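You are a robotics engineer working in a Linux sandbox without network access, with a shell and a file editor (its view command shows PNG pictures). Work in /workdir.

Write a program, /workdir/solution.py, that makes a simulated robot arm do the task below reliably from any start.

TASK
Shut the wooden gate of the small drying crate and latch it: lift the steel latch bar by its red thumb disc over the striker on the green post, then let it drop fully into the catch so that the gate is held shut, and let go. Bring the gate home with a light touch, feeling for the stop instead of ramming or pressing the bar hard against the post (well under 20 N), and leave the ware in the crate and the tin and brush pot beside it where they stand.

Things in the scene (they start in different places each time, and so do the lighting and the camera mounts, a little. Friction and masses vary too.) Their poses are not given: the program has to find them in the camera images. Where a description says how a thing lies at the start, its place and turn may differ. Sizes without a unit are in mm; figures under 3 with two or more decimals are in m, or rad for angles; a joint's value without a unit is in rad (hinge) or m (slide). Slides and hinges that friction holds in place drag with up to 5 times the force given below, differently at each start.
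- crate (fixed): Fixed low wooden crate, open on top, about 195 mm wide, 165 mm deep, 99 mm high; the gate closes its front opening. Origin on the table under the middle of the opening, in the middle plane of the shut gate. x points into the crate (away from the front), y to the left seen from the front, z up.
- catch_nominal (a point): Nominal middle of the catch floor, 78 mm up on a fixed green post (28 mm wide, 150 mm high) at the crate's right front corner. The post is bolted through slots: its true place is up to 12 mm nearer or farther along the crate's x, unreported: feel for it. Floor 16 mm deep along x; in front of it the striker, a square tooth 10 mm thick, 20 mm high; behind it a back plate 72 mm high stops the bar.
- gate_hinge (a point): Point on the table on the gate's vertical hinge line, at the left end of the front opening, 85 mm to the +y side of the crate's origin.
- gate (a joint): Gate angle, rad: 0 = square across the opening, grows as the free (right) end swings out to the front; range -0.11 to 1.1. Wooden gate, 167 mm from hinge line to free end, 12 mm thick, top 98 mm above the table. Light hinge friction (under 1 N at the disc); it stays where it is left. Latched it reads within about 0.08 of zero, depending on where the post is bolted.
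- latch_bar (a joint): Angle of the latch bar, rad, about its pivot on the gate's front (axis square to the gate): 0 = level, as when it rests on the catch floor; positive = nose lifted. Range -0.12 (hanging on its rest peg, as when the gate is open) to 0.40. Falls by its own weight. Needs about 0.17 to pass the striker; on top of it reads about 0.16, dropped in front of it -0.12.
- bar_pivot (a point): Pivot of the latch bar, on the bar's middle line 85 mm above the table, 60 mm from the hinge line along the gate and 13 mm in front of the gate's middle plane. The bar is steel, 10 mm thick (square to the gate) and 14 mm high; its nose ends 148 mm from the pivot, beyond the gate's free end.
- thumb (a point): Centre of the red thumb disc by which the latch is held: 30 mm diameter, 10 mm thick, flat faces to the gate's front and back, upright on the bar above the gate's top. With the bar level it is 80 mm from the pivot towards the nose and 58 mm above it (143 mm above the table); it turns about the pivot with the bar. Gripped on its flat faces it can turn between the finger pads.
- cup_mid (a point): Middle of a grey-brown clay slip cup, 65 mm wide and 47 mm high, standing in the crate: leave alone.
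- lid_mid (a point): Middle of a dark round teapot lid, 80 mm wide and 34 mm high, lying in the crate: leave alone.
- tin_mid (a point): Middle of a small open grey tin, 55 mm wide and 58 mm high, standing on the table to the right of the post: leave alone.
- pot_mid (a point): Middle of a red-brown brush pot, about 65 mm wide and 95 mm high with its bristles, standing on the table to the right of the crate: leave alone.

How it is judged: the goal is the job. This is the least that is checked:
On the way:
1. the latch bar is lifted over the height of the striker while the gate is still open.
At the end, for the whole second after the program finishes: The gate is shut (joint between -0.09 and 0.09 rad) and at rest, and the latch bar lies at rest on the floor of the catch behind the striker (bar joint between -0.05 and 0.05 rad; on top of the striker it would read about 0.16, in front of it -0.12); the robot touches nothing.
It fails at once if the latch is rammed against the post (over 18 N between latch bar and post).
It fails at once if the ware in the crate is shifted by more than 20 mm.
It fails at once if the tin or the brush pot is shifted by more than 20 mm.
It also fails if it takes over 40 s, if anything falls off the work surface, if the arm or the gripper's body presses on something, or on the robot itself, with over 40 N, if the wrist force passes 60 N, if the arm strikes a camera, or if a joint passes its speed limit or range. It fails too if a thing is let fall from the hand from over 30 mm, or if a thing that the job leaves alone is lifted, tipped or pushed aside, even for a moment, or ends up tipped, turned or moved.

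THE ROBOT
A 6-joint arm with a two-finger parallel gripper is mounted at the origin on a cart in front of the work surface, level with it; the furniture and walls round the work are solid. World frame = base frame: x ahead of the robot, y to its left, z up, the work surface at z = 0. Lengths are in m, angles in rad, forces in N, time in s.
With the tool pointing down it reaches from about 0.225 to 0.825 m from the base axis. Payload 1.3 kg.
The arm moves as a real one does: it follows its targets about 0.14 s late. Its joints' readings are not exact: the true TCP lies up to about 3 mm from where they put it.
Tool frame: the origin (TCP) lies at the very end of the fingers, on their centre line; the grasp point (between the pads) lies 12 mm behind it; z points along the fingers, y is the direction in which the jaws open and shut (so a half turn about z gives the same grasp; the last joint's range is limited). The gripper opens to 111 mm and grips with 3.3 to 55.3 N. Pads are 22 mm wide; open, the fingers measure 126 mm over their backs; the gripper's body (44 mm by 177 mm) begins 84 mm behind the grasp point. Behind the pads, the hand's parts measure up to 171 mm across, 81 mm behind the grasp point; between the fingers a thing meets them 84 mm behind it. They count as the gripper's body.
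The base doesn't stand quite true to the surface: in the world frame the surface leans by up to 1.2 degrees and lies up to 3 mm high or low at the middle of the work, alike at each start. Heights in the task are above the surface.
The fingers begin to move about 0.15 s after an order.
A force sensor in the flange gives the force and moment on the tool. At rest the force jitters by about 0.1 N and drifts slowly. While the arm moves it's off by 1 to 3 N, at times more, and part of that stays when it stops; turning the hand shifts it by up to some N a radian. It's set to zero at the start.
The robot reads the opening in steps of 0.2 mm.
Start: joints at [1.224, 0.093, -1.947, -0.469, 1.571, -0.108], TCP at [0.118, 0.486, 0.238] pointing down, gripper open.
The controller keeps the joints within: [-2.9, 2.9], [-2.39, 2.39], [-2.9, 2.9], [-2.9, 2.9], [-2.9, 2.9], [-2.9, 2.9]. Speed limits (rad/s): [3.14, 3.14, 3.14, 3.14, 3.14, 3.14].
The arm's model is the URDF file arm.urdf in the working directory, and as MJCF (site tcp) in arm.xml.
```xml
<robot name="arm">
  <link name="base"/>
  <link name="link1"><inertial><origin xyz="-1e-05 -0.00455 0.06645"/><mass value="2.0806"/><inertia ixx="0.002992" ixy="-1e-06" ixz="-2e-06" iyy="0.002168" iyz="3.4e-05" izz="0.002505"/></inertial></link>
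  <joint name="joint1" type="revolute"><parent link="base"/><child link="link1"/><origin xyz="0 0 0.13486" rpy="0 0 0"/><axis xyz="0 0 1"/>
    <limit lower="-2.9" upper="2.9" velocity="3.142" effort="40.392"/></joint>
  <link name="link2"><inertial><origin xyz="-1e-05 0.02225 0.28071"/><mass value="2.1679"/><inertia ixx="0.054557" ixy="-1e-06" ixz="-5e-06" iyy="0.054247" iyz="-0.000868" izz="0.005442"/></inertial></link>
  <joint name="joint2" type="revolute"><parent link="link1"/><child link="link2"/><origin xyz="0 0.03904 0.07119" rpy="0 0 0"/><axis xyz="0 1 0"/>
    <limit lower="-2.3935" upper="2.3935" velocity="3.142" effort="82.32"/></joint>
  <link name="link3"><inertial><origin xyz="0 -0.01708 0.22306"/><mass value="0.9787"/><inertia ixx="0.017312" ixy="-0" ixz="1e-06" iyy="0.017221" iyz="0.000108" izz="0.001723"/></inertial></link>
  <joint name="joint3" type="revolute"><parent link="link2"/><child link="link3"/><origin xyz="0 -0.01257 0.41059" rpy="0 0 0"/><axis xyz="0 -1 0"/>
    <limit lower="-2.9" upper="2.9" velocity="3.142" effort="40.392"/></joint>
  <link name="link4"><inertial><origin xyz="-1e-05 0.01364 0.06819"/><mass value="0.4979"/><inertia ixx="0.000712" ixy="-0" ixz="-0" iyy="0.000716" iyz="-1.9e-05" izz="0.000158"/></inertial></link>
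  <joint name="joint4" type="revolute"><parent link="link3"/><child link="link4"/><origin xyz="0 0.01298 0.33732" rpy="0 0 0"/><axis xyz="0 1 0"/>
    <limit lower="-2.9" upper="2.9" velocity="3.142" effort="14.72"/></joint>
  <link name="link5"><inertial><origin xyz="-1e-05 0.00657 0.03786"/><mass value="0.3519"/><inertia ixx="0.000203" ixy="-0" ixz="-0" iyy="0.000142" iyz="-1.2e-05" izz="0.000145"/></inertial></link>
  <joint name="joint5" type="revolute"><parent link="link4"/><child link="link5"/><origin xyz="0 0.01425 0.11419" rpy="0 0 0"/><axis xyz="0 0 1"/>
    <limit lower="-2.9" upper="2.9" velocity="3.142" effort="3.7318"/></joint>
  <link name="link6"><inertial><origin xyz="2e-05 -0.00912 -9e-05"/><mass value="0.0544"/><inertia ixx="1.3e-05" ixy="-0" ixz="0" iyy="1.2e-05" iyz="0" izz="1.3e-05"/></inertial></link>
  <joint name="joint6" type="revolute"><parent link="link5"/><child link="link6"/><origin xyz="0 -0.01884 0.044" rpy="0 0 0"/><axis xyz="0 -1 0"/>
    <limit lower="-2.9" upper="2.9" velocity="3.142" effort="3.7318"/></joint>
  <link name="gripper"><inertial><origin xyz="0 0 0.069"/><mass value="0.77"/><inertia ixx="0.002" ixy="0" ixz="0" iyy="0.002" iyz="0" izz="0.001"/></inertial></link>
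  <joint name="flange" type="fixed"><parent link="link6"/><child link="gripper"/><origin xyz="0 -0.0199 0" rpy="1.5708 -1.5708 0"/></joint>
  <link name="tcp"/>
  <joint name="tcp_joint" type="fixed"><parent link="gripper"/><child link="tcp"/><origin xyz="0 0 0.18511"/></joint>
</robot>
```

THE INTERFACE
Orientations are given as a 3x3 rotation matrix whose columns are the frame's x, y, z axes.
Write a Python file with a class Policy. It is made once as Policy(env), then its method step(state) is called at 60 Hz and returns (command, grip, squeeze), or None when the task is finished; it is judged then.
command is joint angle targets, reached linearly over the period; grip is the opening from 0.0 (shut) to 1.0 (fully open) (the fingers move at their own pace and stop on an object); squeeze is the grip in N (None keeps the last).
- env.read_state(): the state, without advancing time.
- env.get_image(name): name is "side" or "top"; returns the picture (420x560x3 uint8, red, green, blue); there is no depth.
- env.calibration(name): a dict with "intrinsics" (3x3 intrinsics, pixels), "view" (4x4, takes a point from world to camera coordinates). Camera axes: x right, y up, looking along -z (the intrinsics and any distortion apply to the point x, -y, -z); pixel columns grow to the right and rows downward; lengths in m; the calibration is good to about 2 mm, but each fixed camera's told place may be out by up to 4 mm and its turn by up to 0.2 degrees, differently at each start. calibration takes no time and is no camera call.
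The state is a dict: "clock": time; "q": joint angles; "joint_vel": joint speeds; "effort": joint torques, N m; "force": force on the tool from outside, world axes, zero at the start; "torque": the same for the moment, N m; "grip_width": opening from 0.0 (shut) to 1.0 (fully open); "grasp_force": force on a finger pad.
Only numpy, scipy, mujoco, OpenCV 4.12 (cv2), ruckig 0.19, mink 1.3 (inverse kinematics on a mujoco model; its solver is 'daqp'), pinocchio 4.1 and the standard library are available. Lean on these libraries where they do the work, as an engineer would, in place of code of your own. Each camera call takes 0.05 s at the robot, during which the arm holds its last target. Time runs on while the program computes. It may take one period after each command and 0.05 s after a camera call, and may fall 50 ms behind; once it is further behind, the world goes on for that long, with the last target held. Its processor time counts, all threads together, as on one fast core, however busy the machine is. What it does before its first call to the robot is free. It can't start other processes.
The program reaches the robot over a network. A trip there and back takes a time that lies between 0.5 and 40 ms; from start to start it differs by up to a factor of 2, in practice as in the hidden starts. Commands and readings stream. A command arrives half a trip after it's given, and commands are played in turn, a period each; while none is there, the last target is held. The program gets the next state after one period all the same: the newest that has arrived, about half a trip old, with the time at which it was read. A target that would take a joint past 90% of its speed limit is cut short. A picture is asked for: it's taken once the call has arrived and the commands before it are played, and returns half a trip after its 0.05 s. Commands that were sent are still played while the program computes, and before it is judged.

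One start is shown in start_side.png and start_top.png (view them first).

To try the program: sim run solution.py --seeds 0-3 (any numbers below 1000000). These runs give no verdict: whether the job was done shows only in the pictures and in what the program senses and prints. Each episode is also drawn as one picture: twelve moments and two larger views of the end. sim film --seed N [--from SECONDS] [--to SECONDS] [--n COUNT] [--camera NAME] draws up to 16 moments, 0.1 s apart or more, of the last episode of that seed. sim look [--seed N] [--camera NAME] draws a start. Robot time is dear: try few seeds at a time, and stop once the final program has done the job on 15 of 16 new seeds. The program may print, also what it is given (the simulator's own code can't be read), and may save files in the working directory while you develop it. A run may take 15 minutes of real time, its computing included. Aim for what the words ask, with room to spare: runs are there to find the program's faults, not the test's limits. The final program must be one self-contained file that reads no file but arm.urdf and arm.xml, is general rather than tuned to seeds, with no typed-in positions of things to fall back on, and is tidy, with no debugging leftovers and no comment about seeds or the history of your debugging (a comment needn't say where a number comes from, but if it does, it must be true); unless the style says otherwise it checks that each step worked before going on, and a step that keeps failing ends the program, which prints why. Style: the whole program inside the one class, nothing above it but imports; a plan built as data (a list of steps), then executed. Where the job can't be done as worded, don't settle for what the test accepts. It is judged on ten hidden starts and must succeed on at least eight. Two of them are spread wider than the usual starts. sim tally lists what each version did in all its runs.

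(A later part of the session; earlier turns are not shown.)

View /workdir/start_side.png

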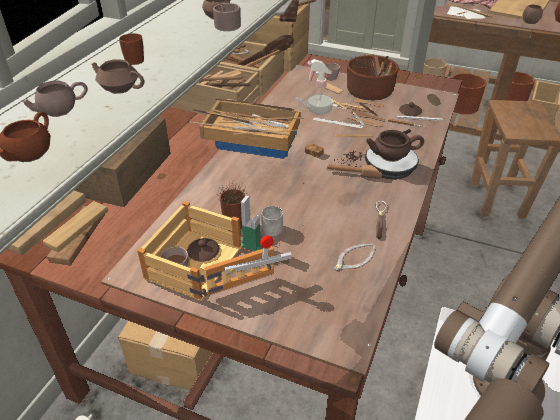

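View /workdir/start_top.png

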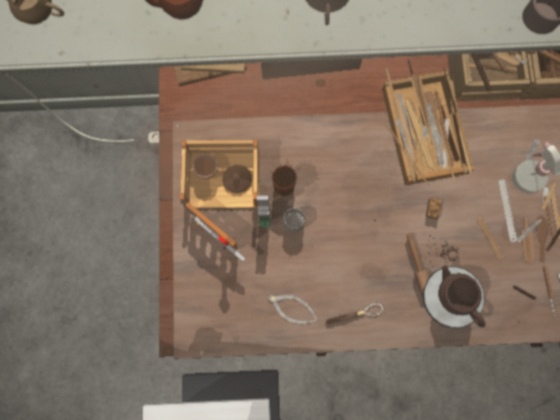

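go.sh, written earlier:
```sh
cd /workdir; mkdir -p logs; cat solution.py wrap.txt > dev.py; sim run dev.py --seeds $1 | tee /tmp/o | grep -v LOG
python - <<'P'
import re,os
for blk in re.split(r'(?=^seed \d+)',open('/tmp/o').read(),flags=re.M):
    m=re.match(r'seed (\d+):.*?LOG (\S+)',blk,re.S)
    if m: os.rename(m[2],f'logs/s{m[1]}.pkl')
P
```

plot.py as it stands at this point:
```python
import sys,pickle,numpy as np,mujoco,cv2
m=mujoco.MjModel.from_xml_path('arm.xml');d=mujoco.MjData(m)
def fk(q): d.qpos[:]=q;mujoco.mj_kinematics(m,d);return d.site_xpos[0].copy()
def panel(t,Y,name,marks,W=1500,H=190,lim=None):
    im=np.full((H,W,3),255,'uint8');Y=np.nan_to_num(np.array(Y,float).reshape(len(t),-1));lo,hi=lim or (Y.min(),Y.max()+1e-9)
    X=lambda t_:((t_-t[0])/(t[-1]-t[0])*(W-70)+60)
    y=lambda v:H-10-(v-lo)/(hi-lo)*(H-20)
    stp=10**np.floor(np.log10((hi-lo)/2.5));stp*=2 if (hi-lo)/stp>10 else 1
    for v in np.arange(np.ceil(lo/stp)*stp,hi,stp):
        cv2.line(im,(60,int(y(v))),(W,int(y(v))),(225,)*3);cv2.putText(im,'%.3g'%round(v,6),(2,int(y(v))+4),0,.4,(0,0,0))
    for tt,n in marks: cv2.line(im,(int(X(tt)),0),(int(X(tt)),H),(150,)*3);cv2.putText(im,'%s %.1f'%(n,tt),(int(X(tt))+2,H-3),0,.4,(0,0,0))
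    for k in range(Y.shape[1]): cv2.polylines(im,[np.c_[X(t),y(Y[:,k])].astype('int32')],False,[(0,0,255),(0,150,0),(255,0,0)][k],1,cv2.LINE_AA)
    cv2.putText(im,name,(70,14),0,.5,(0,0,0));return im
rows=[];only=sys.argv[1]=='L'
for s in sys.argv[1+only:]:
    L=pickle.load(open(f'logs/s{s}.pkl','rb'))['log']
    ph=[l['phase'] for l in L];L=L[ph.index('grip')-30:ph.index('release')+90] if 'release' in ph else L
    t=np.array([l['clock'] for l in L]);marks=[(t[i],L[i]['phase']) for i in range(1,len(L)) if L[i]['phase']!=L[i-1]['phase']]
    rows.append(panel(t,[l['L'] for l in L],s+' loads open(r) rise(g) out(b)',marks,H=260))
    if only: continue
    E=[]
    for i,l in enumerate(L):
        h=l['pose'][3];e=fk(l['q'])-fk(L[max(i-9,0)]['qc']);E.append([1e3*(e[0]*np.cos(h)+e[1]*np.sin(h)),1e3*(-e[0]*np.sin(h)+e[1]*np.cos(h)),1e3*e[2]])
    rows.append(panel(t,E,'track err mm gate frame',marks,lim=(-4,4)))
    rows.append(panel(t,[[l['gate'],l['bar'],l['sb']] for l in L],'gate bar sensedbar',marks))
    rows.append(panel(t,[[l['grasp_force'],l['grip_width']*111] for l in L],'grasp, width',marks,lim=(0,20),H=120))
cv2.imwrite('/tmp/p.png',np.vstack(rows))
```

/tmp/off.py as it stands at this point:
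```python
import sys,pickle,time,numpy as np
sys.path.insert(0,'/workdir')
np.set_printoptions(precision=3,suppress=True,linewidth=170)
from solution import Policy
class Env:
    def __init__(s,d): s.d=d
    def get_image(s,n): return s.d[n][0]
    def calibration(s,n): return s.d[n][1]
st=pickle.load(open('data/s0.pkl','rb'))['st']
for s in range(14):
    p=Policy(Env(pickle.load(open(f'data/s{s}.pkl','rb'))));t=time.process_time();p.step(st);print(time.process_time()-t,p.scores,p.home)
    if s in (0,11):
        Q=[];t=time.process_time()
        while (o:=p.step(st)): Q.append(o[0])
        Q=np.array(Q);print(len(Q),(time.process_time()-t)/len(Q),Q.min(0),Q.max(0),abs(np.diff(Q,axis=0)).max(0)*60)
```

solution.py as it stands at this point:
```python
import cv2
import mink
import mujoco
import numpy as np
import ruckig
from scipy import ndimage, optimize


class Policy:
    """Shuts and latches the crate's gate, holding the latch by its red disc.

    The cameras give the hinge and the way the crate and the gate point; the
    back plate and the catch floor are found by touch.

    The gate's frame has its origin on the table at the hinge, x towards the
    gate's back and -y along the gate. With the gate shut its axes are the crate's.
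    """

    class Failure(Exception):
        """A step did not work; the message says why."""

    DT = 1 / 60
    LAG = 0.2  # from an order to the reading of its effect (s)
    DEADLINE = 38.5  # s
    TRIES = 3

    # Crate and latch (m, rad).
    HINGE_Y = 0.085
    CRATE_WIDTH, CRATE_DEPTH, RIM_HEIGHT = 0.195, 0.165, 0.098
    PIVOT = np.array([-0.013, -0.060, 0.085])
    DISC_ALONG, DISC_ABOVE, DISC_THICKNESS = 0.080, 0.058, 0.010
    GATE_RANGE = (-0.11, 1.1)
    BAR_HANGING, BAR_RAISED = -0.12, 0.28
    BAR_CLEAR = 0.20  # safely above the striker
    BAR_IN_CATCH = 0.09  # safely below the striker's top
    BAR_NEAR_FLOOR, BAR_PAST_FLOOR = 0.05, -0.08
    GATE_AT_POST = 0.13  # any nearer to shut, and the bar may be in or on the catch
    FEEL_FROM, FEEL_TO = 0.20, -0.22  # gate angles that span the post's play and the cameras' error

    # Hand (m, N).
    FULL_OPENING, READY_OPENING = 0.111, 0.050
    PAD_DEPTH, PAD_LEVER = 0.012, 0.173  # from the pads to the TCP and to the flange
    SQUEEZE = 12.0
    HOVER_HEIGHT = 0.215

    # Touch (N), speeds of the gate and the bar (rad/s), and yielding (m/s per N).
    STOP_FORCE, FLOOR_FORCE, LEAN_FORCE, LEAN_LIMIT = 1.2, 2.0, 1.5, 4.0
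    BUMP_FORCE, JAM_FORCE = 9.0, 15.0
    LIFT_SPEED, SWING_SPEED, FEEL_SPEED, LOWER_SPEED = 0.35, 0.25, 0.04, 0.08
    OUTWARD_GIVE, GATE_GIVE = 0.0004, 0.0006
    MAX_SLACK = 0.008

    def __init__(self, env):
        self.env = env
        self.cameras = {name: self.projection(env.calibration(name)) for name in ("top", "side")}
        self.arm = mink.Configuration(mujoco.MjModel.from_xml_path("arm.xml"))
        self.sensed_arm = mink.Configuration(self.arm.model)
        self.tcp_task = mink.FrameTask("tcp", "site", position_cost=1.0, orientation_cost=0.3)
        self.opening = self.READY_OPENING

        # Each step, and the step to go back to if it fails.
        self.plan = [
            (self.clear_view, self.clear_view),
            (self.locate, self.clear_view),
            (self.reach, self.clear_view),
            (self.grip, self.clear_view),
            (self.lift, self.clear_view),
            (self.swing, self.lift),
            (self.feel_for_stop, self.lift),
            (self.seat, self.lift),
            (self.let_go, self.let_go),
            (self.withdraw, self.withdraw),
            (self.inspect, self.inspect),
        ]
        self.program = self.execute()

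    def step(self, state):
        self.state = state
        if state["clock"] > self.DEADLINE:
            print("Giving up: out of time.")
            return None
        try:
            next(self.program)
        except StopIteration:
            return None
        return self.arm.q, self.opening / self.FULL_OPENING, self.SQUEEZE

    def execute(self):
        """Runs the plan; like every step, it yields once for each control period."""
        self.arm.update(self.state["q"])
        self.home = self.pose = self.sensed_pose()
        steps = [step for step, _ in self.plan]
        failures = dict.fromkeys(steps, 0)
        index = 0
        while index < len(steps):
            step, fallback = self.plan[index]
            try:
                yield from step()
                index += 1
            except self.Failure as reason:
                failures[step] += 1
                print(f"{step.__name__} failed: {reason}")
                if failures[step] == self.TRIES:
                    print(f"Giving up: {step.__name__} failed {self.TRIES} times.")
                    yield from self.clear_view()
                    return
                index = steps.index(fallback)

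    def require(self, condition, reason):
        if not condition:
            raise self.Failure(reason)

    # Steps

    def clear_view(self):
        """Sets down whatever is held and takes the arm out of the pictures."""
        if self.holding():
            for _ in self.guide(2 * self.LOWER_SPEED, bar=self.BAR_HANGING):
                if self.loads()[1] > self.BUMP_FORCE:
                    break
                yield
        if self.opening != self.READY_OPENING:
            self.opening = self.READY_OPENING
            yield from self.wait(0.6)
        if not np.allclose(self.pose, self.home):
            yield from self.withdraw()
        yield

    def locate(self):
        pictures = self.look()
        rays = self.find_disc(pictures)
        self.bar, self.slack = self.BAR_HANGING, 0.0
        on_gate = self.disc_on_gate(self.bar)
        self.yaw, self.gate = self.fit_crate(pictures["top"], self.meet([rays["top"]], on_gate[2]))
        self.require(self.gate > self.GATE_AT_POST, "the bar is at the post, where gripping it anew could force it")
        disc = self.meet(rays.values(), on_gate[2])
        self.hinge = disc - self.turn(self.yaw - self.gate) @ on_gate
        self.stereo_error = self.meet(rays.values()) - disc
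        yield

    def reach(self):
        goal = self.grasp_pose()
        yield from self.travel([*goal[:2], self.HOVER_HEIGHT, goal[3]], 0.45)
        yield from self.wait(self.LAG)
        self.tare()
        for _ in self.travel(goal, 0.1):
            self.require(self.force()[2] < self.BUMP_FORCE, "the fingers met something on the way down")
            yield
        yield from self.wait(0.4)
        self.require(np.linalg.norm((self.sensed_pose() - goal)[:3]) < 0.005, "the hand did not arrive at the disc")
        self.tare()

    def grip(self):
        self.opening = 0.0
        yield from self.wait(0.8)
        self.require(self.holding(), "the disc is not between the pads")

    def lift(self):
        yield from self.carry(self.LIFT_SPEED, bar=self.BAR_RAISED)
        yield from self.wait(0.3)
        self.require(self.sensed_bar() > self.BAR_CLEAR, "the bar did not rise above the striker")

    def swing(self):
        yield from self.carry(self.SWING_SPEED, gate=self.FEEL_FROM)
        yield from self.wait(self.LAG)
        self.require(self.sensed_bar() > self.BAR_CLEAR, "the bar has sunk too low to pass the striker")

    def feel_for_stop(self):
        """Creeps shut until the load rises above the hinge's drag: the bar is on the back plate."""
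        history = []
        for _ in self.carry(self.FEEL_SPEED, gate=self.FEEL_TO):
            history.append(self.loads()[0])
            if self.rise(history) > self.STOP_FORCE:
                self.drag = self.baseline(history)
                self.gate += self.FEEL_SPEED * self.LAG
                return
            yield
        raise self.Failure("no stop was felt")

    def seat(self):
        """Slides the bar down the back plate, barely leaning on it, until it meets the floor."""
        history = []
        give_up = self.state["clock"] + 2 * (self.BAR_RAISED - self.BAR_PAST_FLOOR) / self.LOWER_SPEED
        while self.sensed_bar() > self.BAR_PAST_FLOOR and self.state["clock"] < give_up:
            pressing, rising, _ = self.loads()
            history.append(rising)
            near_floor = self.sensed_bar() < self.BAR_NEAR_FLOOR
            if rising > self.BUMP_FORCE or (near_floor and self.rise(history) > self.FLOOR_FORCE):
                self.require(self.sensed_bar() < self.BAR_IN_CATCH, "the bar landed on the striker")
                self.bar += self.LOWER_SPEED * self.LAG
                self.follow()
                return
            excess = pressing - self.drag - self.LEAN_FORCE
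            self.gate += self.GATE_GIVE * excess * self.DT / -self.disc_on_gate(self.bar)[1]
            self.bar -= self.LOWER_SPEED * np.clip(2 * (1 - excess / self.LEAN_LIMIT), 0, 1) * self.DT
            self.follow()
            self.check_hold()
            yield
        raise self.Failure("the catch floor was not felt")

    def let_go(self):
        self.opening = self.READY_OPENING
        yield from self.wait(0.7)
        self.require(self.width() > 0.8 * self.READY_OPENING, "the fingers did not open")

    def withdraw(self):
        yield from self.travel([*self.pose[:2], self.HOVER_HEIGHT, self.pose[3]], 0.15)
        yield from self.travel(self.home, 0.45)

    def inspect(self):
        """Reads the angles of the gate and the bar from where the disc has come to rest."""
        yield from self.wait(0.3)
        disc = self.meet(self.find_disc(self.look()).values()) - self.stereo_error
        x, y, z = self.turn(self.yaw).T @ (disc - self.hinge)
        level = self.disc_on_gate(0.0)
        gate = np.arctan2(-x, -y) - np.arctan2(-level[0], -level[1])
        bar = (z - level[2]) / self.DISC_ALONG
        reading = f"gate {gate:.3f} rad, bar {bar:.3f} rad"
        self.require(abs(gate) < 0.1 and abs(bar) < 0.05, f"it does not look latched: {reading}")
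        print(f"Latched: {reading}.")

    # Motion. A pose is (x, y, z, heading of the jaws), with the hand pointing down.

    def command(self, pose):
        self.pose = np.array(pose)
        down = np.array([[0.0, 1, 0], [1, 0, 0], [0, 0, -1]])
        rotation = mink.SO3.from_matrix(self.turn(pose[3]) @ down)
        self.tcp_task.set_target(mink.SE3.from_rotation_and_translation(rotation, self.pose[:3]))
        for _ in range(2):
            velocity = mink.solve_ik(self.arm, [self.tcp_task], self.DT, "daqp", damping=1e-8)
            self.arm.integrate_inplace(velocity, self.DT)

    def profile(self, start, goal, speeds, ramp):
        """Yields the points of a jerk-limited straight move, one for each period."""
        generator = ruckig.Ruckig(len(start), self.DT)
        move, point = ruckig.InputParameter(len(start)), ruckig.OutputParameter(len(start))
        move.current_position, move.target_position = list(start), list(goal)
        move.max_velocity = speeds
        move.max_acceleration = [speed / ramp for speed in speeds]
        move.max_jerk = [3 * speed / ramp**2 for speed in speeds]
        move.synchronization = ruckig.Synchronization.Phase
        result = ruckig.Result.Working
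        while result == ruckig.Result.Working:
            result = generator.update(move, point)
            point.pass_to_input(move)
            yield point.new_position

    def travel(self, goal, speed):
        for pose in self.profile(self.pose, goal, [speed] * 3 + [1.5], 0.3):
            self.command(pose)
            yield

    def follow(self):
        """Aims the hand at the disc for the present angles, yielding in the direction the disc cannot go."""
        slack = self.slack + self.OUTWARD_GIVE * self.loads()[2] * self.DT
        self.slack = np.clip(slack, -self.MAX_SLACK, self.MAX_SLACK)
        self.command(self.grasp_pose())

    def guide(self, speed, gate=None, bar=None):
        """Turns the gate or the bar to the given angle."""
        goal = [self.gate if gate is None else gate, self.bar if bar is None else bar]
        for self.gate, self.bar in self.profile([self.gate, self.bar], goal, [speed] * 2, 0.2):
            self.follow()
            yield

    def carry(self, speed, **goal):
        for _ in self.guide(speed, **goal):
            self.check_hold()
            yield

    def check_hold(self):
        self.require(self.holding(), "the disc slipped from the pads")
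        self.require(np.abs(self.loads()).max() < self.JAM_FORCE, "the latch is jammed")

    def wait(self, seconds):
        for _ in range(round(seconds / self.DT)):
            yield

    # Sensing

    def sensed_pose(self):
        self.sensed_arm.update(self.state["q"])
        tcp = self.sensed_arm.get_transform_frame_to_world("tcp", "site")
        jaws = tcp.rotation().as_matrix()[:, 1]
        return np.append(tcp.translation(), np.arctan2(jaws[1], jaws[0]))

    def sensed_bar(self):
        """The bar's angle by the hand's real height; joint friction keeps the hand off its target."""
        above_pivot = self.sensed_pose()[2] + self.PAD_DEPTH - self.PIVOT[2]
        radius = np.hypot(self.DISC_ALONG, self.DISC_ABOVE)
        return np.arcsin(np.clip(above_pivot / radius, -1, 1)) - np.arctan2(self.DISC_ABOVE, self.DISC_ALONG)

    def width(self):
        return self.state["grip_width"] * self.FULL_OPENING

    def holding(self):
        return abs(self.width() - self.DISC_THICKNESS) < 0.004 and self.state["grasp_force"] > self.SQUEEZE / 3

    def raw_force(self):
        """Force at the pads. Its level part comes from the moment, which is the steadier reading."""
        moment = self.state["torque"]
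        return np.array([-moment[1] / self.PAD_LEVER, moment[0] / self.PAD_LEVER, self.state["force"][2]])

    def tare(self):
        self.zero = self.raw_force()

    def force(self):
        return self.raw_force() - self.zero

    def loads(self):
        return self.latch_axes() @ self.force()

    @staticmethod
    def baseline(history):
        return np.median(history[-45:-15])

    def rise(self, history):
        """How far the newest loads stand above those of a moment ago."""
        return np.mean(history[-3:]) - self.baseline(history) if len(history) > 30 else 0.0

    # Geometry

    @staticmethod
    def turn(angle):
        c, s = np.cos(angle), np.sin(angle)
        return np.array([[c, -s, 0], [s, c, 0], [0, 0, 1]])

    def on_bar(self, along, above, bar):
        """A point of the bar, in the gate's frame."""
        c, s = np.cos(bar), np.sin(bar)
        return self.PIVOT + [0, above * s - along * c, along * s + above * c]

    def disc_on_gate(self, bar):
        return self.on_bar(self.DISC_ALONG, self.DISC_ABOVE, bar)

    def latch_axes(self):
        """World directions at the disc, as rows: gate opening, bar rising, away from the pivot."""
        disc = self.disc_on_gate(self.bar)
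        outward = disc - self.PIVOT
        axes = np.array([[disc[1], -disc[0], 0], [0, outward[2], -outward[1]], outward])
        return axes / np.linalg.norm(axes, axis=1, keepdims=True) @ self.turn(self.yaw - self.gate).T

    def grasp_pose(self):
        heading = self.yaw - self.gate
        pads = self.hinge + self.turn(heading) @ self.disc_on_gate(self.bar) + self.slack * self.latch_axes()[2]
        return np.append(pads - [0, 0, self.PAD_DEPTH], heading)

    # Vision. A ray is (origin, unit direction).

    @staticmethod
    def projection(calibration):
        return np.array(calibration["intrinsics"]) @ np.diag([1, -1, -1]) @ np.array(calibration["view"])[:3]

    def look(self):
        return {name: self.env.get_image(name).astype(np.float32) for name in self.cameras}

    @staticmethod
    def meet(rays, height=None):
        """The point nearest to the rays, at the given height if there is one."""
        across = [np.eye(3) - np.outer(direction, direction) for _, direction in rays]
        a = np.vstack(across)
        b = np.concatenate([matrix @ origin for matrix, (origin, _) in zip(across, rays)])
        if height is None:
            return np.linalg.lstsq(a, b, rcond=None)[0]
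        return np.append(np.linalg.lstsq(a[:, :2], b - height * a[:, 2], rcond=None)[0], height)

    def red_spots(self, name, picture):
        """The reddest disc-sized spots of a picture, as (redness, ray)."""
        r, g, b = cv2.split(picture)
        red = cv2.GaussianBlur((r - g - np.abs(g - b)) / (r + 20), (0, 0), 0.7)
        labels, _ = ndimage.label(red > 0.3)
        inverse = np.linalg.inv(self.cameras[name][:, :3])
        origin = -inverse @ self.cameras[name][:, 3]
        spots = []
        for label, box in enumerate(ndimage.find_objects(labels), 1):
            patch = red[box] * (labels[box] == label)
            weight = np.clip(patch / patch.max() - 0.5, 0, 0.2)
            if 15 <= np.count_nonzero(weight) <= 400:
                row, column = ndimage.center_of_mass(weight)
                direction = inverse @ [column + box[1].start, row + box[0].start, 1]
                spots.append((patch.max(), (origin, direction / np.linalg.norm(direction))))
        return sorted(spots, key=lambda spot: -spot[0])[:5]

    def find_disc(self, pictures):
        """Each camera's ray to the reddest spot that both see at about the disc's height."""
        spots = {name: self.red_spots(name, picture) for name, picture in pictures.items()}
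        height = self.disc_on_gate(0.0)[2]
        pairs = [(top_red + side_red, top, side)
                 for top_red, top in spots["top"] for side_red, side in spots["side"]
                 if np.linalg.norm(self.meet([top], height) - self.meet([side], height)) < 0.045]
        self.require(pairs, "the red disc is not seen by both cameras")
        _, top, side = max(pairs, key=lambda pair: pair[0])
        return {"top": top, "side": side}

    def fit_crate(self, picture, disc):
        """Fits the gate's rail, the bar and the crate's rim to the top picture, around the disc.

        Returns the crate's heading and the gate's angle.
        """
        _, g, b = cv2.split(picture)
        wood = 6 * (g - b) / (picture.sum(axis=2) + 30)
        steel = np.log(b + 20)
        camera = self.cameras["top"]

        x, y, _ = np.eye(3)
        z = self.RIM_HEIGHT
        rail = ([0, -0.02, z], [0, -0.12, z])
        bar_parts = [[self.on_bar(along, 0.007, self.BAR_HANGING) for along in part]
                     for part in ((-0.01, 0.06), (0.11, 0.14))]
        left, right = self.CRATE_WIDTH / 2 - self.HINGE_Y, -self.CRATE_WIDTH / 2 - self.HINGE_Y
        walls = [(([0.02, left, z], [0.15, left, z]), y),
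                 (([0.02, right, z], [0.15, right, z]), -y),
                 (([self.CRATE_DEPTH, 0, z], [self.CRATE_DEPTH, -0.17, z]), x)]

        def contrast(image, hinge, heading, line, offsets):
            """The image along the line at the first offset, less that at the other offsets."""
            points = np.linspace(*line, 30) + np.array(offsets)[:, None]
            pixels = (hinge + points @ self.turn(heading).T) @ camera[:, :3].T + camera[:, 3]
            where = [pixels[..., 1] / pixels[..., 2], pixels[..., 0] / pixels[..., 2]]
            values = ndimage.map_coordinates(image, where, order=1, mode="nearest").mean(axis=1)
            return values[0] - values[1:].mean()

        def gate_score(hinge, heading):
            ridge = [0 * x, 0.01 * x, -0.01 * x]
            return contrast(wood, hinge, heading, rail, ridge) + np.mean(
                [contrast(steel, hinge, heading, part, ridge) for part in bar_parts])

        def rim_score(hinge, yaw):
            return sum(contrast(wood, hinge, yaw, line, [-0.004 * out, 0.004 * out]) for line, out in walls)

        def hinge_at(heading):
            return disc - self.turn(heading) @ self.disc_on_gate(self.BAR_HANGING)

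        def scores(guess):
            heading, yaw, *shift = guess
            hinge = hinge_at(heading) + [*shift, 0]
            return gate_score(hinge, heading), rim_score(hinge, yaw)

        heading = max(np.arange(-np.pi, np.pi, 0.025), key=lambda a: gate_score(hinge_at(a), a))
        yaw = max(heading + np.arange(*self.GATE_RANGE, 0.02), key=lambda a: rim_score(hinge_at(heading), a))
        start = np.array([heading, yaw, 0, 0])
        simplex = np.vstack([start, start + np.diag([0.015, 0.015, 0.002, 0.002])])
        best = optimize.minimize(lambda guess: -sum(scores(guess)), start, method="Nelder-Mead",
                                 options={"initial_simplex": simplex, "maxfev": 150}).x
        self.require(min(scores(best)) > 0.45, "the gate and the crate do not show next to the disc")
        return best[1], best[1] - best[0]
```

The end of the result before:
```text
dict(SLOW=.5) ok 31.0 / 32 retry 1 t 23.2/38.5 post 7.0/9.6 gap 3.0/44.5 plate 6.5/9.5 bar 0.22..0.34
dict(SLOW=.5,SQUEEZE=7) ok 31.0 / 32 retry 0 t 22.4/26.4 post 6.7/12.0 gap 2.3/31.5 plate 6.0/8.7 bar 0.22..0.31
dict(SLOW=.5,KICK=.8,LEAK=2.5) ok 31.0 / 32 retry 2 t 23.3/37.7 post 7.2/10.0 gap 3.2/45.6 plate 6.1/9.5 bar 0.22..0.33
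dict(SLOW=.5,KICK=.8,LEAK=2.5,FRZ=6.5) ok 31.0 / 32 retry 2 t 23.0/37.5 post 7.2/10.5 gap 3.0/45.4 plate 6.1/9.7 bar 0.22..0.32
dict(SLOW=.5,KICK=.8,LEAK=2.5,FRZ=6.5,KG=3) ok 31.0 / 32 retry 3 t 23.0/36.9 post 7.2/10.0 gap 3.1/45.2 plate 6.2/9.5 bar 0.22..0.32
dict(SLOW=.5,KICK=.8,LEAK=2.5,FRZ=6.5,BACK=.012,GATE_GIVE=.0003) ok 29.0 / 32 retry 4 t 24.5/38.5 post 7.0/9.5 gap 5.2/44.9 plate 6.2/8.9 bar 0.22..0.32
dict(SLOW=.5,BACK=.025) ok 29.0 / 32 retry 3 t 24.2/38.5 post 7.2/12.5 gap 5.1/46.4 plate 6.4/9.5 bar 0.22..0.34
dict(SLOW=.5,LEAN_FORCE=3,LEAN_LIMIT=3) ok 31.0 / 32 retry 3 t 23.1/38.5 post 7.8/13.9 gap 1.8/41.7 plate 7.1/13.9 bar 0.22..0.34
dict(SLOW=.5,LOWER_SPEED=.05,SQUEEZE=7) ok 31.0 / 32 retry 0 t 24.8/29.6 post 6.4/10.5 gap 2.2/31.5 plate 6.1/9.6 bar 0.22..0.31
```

```bash
cd /workdir; V=1 python mock.py exp 32 'dict(SLOW=.5)' | cut -c1-200; cat > plot3.py <<'E'
import sys
exec(open('plot.py').read().split('rows=[]')[0])
rows=[]
for s in sys.argv[1:]:
    L=pickle.load(open(f'logs/s{s}.pkl','rb'))['log']
    ph=[l['phase'] for l in L];i0=ph.index('seat');L=L[i0-40:i0+330]
    t=np.array([l['clock'] for l in L]);marks=[(t[i],L[i]['phase']) for i in range(1,len(L)) if L[i]['phase']!=L[i-1]['phase']]
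    h=L[40]['pose'][3];n=np.array([np.cos(h),np.sin(h),0]);p0=fk(L[40]['q'])
    rows.append(panel(t,[[l['L'][0],-1e3*n@(fk(l['q'])-p0),-1e3*n@(fk(l['qc'])-p0)] for l in L],s+' press(r), sensed back mm(g), cmd back mm(b)',marks,H=260,lim=(-4,12)))
    rows.append(panel(t,[[l['bar'],l['sb']] for l in L],'bar',marks,H=100))
cv2.imwrite('/tmp/p3.png',np.vstack(rows))
E
python plot3.py 0 1 2 3
```

View /tmp/p3.png

```text
23 ok=0 t=38.5 post=0.0 gap=44.5 seat=19.1 bar 0.24..0.28 plate=0.0 drag=-1.6 seat failed: the catch floor was not felt; seat failed: the catch floor was not felt; Giving up: out of time.; 
29 ok=1 t=17.8 post=4.8 gap=4.4 seat=4.6 bar 0.27..0.29 plate=4.8 drag=2.3 
31 ok=1 t=22.0 post=6.7 gap=5.6 seat=4.9 bar 0.24..0.25 plate=6.7 drag=1.2 
dict(SLOW=.5) ok 31.0 / 32 retry 1 t 23.2/38.5 post 7.0/9.6 gap 3.0/44.5 plate 6.5/9.5 bar 0.22..0.34
```

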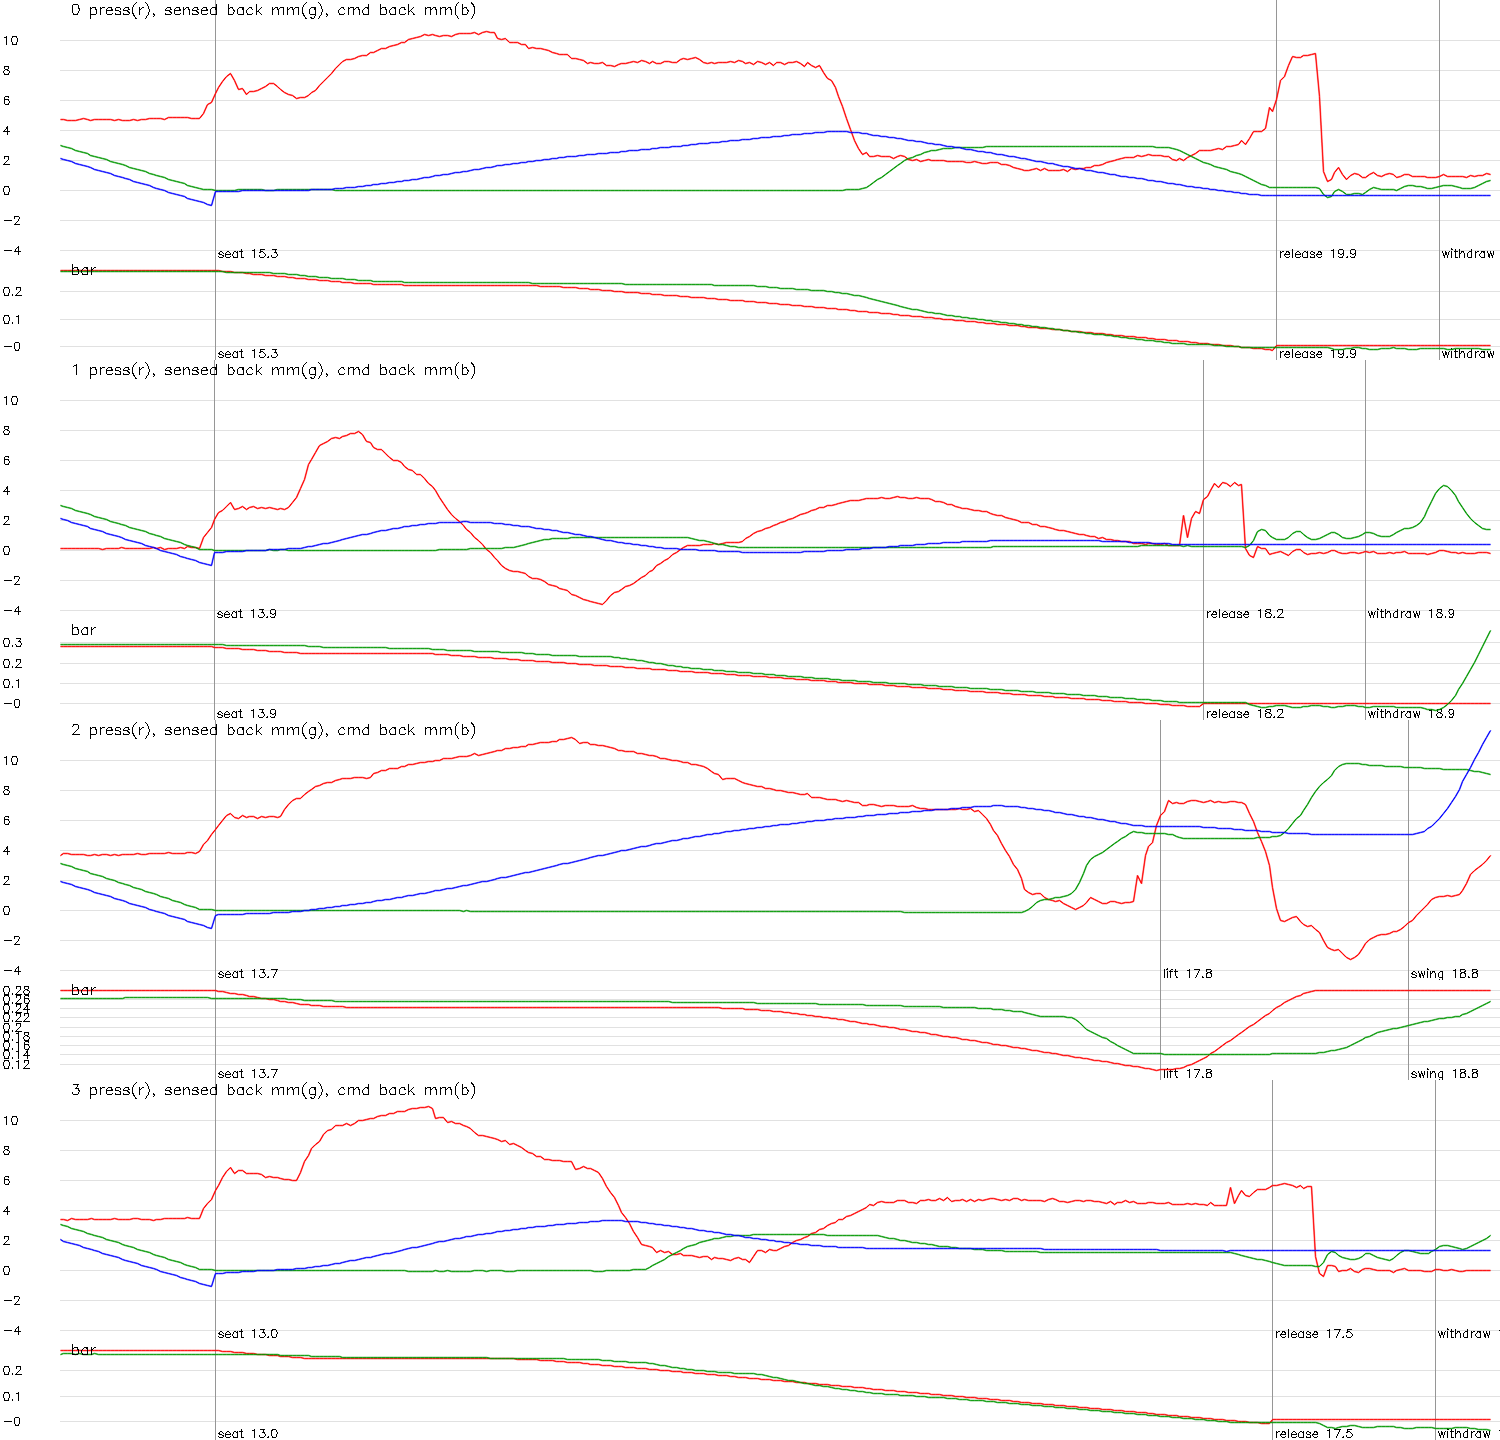

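```bash
cd /workdir; python - <<'E'
s=open('solution.py').read()
def rep(a,b):
    global s
    assert s.count(a)==1,a
    s=s.replace(a,b)
def between(a,b,new):
    global s
    i=s.index(a);j=s.index(b,i);s=s[:i]+new+s[j:]
between('    # Touch (N)','    def __init__','''    # Speeds of the gate and the bar (rad/s).
    LIFT_SPEED, SWING_SPEED, FEEL_SPEED, LOWER_SPEED = 0.35, 0.25, 0.04, 0.08

    # Loads at the disc (N).
    STOP_FORCE, FLOOR_FORCE = 1.5, 2.0  # sudden rises that tell of a touch
    LEAN_FORCE, LEAN_LIMIT = 1.0, 4.0  # leaning on the back plate while the bar is lowered
    BUMP_FORCE, JAM_FORCE = 9.0, 16.0

    # Yielding away from the bar's pivot (m/s per N, m) and from the back plate (rad/s per N, rad).
    OUTWARD_GIVE, MAX_SLACK = 0.0004, 0.008
    RELIEF_GIVE, RELIEF_RETURN = 0.006, 0.05
    PLATE_GAP, MAX_PLATE_GAP = 0.005, 0.018

''')
rep('SQUEEZE = 12.0','SQUEEZE = 10.0')
between('    def lift(','    def let_go','''    def lift(self):
        yield from self.carry(self.LIFT_SPEED, bar=self.BAR_RAISED)
        yield from self.wait(0.3)
        self.require(self.sensed_angles()[1] > self.BAR_CLEAR, "the bar did not rise above the striker")

    def swing(self):
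        """Brings the gate near to shut, with a run-up so that the hinge already drags when feeling starts."""
        if self.gate < self.FEEL_FROM + self.RUN_UP:
            yield from self.carry(self.SWING_SPEED, gate=self.FEEL_FROM + self.RUN_UP)
        yield from self.carry(self.SWING_SPEED, gate=self.FEEL_FROM)
        self.require(self.sensed_angles()[1] > self.BAR_CLEAR, "the bar has sunk too low to pass the striker")

    def feel_for_stop(self):
        """Creeps shut until the gate stalls and the load rises above the hinge's drag."""
        loads, angles = [], []
        for _ in self.carry(self.FEEL_SPEED, gate=self.FEEL_TO):
            loads.append(self.loads()[0])
            angles.append(self.sensed_angles()[0])
            if self.rise(loads) > self.STOP_FORCE and angles[-5] - angles[-1] < 0.3 * self.FEEL_SPEED * 4 * self.DT:
                self.drag, self.plate = self.baseline(loads), angles[-1]
                return
            yield
        raise self.Failure("no stop was felt")

    def seat(self):
        """Lowers the bar just in front of the back plate until it meets the catch floor.

        The arm's joint friction tends to press the bar on the plate. The gate's target backs off
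        while it does, and returns at once when it ceases, lest the bar be pulled over the striker.
        """
        history, relief = [], 0.0
        give_up = self.state["clock"] + 2 * (self.BAR_RAISED - self.BAR_PAST_FLOOR) / self.LOWER_SPEED
        while self.state["clock"] < give_up:
            gate, bar = self.sensed_angles()
            pressing, rising, _ = self.loads()
            history.append(rising)
            near_floor = bar < self.BAR_NEAR_FLOOR
            if rising > self.BUMP_FORCE or (near_floor and self.rise(history) > self.FLOOR_FORCE):
                self.bar = max(self.bar, bar)
                self.follow()
                self.require(bar < self.BAR_IN_CATCH, "the bar landed on the striker")
                return
            if bar < self.BAR_PAST_FLOOR:
                break

            leaning = pressing - self.drag - self.LEAN_FORCE
            relief = max(0.0, relief + leaning * self.DT * (self.RELIEF_GIVE if leaning > 0 else self.RELIEF_RETURN))
            self.gate = self.plate + self.PLATE_GAP + relief
            pace = np.clip(2 * (1 - leaning / self.LEAN_LIMIT), 0, 0.5 if near_floor else 1)
            if bar < self.BAR_IN_CATCH or gate - self.plate < self.MAX_PLATE_GAP:
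                self.bar -= self.LOWER_SPEED * pace * self.DT
            self.follow()
            self.check_hold()
            yield
        raise self.Failure("the catch floor was not felt")

''')
rep('''    GATE_AT_POST =''','''    RUN_UP = 0.12
    GATE_AT_POST =''')
between('    def sensed_bar','    def width','''    def sensed_angles(self):
        """The gate's and the bar's angles by where the hand really is: friction keeps it off its target."""
        opening, rising, _ = self.latch_axes() @ (self.sensed_pose() - self.pose)[:3]
        return (self.gate + opening / np.linalg.norm(self.disc_on_gate(self.bar)[:2]),
                self.bar + rising / np.hypot(self.DISC_ALONG, self.DISC_ABOVE))

''')
rep("np.abs(self.loads()).max()","np.abs(self.loads()[:2]).max()")
rep("BAR_CLEAR = 0.20","BAR_CLEAR = 0.21")
rep("history[-45:-15]","history[-40:-15]")
rep("len(history) > 30","len(history) >= 40")
open('solution.py','w').write(s)
E
sed -i 's/sb=self.sensed_bar()/sg,sb=self.sensed_angles()/; s/sb=np.nan$/sg=sb=np.nan/; s/sb=sb,/sb=sb,sg=sg,/' wrap.txt
sed -i "s/floor %.3f gate drift %.3f/floor %.3f gap %.1f/; s/s\[-1\]\['gate'\]-s\[0\]\['gate'\]/200*max(l['sg']-self.plate for l in s if l['sb']>.1)/" wrap.txt
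V=1 python mock.py solution 64 '{}' | cut -c1-220;  python mock.py solution 64 'dict(RELIEF_GIVE=.01)' 'dict(RELIEF_RETURN=.02)' 'dict(PLATE_GAP=.009)' 'dict(SQUEEZE=7)' | cut -c1-220
```

```text
50 ok=1 t=20.8 post=4.5 gap=4.1 seat=4.8 bar 0.26..0.27 plate=4.5 drag=1.2 
{} ok 64.0 / 64 retry 0 t 22.1/25.6 post 6.4/9.1 gap 0.8/4.1 plate 6.0/8.8 bar 0.20..0.34
dict(RELIEF_GIVE=.01) ok 64.0 / 64 retry 0 t 22.1/26.1 post 6.4/10.4 gap 0.9/5.4 plate 5.9/8.9 bar 0.20..0.34
dict(RELIEF_RETURN=.02) ok 64.0 / 64 retry 0 t 22.2/25.5 post 6.3/9.2 gap 1.3/5.8 plate 5.9/8.8 bar 0.20..0.34
dict(PLATE_GAP=.009) ok 64.0 / 64 retry 0 t 22.0/25.4 post 6.0/10.6 gap 1.4/4.1 plate 5.5/8.3 bar 0.20..0.34
dict(SQUEEZE=7) ok 64.0 / 64 retry 0 t 22.1/25.7 post 6.2/11.1 gap 0.9/4.8 plate 5.7/8.2 bar 0.20..0.34
```

```bash
cd /workdir; sed -i 's/BAR_HANGING, BAR_RAISED = -0.12, 0.28/BAR_HANGING, BAR_RAISED = -0.12, 0.29/' solution.py; bash go.sh 0-3; python plot3.py 0 1 2 3
```

View /tmp/p3.png

```text
seed 0: ran (25.53 s)
  peaks (forces smoothed over 0.04 s; joint_speed as a share of its limit): {'wrist_N': 7.88, 'joint_speed': 0.48}
  printed:
    Latched: gate -0.053 rad, bar 0.002 rad.
    yaw -0.22 g0 0.62 stop -0.061 drag 4.7 maxpress 4.9 floor 0.002 gap 2.9 minbar 0.286 maxbar 0.365 slack -0.8..-0.1 maxL [9.6 6.7 4.7]
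seed 1: ran (23.56 s)
  peaks (forces smoothed over 0.04 s; joint_speed as a share of its limit): {'wrist_N': 5.61, 'joint_speed': 0.48}
  printed:
    Latched: gate 0.021 rad, bar 0.001 rad.
    yaw -0.38 g0 0.63 stop -0.011 drag 0.3 maxpress 5.3 floor 0.005 gap 0.7 minbar 0.289 maxbar 0.360 slack -0.3..1.1 maxL [5.6 4.5 4.8]
seed 2: ran (24.67 s)
  peaks (forces smoothed over 0.04 s; joint_speed as a share of its limit): {'wrist_N': 10.08, 'joint_speed': 0.51}
  printed:
    Latched: gate -0.035 rad, bar 0.008 rad.
    yaw -0.03 g0 0.50 stop -0.013 drag 3.9 maxpress 7.5 floor -0.000 gap 2.3 minbar 0.263 maxbar 0.391 slack -3.4..-0.2 maxL [11.4  4.9  6.1]
seed 3: ran (22.65 s)
  peaks (forces smoothed over 0.04 s; joint_speed as a share of its limit): {'wrist_N': 8.85, 'joint_speed': 0.48}
  printed:
    Latched: gate 0.043 rad, bar 0.008 rad.
    yaw -0.30 g0 0.70 stop 0.041 drag 3.1 maxpress 4.8 floor 0.011 gap 1.4 minbar 0.283 maxbar 0.348 slack -3.5..-1.0 maxL [7.9 5.  8.5]
seed 0 drawn, picture: /workdir/pics/film_32_0.png
seed 1 drawn, picture: /workdir/pics/film_32_1.png
seed 2 drawn, picture: /workdir/pics/film_32_2.png
seed 3 drawn, picture: /workdir/pics/film_32_3.png
4 run
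```

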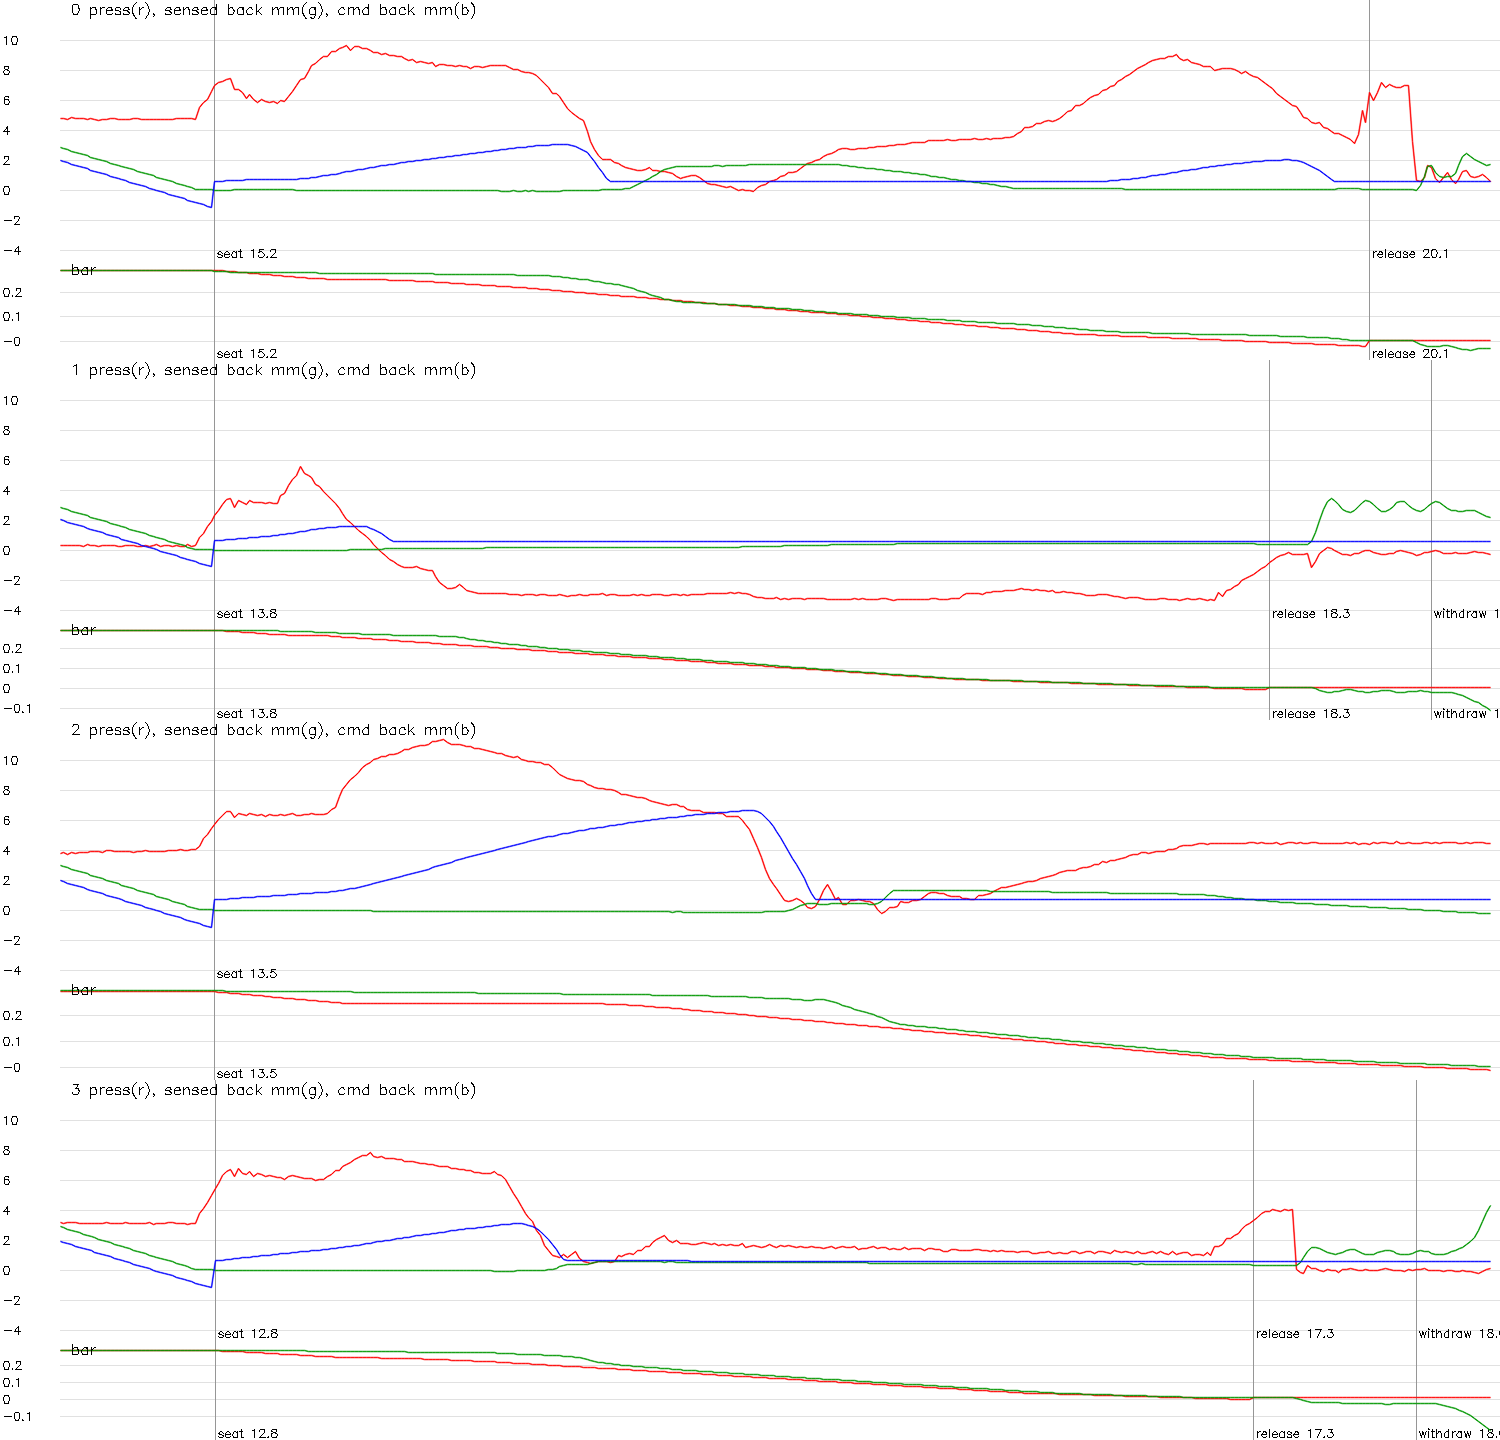

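```bash
cd /workdir; cat > /tmp/y.py <<'E'
import sys,pickle,numpy as np,cv2
from scipy import ndimage,optimize
np.set_printoptions(precision=3,suppress=True,linewidth=190)
src=open('/workdir/solution.py').read()
class Env:
    def __init__(s,d): s.d=d
    def get_image(s,n): return s.d[n][0]
    def calibration(s,n): return s.d[n][1]
def mk(t): g={};exec(t,g);return g['Policy']
D=[pickle.load(open(f'data/s{s}.pkl','rb')) for s in range(14)]
P0=mk(src);ref=[]
for d in D:
    p=P0(Env(d));list(p.locate());M=p.cameras['side'];im=np.log(d['side'][0][...,1]+20.)
    def f(v):
        t=0
        for a,b,n in[([.03,.007,.096],[.145,.007,.096],[0,1,0]),([.03,-.177,.096],[.145,-.177,.096],[0,1,0]),([.159,-.005,.096],[.159,-.165,.096],[1,0,0])]:
            X=(np.linspace(a,b,50)+np.array([0,-.008,.008])[:,None,None]*n)@p.turn(v[0]).T+p.hinge+[v[1],v[2],0];u=X@M[:,:3].T+M[:,3]
            s=ndimage.map_coordinates(im,[u[...,1]/u[...,2],u[...,0]/u[...,2]],order=1).mean(1);t+=s[0]-s[1:].mean()
        return -t
    r=optimize.differential_evolution(f,[(p.yaw-.06,p.yaw+.06),(-.012,.012),(-.012,.012)],seed=0,tol=1e-3);ref.append(r.x[0])
V={'cur':src,
 'lin':src.replace("wood = 6 * (g - b) / (picture.sum(axis=2) + 30)","wood = 2 * (g - b) / np.median(g)"),
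 'cur400':src.replace('"maxfev": 150','"maxfev": 400,"xatol":1e-4,"fatol":1e-5'),
 'lin400':src.replace("wood = 6 * (g - b) / (picture.sum(axis=2) + 30)","wood = 2 * (g - b) / np.median(g)").replace('"maxfev": 150','"maxfev": 400,"xatol":1e-4,"fatol":1e-5')}
for k,t in V.items():
    P=mk(t.replace("        self.require(min(scores","        self.sc=scores(best);self.require(min(scores"));o=[]
    for d in D: p=P(Env(d));list(p.locate());o.append([p.yaw,p.yaw-p.gate,*p.sc])
    o=np.array(o);print(k,o[:,0]-ref,'rms',np.std(o[:,0]-ref).round(4),'\n   head',o[:,1],'score min',o[:,2:].min(0))
E
python /tmp/y.py
```

```text
cur [-0.015 -0.001  0.004 -0.006 -0.011 -0.006  0.006  0.001 -0.013 -0.009 -0.002 -0.012 -0.018 -0.005] rms 0.007 
   head [-0.838 -1.016 -0.524 -0.996 -1.261 -0.597 -0.703 -1.055 -0.452 -0.265 -0.776 -1.307 -1.014 -0.977] score min [1.26  0.898]
lin [-0.014 -0.001 -0.015 -0.002 -0.01  -0.007  0.004 -0.001 -0.01  -0.009  0.001 -0.012 -0.017 -0.003] rms 0.0062 
   head [-0.835 -1.01  -0.527 -0.993 -1.257 -0.596 -0.702 -1.049 -0.452 -0.265 -0.774 -1.302 -1.012 -0.969] score min [1.393 1.929]
cur400 [-0.015 -0.001  0.004 -0.006 -0.011 -0.006  0.006  0.001 -0.013 -0.009 -0.002 -0.012 -0.018 -0.005] rms 0.007 
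   head [-0.838 -1.016 -0.524 -0.996 -1.261 -0.597 -0.703 -1.055 -0.452 -0.265 -0.776 -1.307 -1.014 -0.977] score min [1.26  0.898]
lin400 [-0.014 -0.001 -0.015 -0.002 -0.01  -0.007  0.004 -0.001 -0.01  -0.009  0.001 -0.012 -0.017 -0.004] rms 0.0062 
   head [-0.835 -1.01  -0.527 -0.993 -1.257 -0.596 -0.702 -1.049 -0.452 -0.265 -0.774 -1.302 -1.012 -0.969] score min [1.393 1.929]
```

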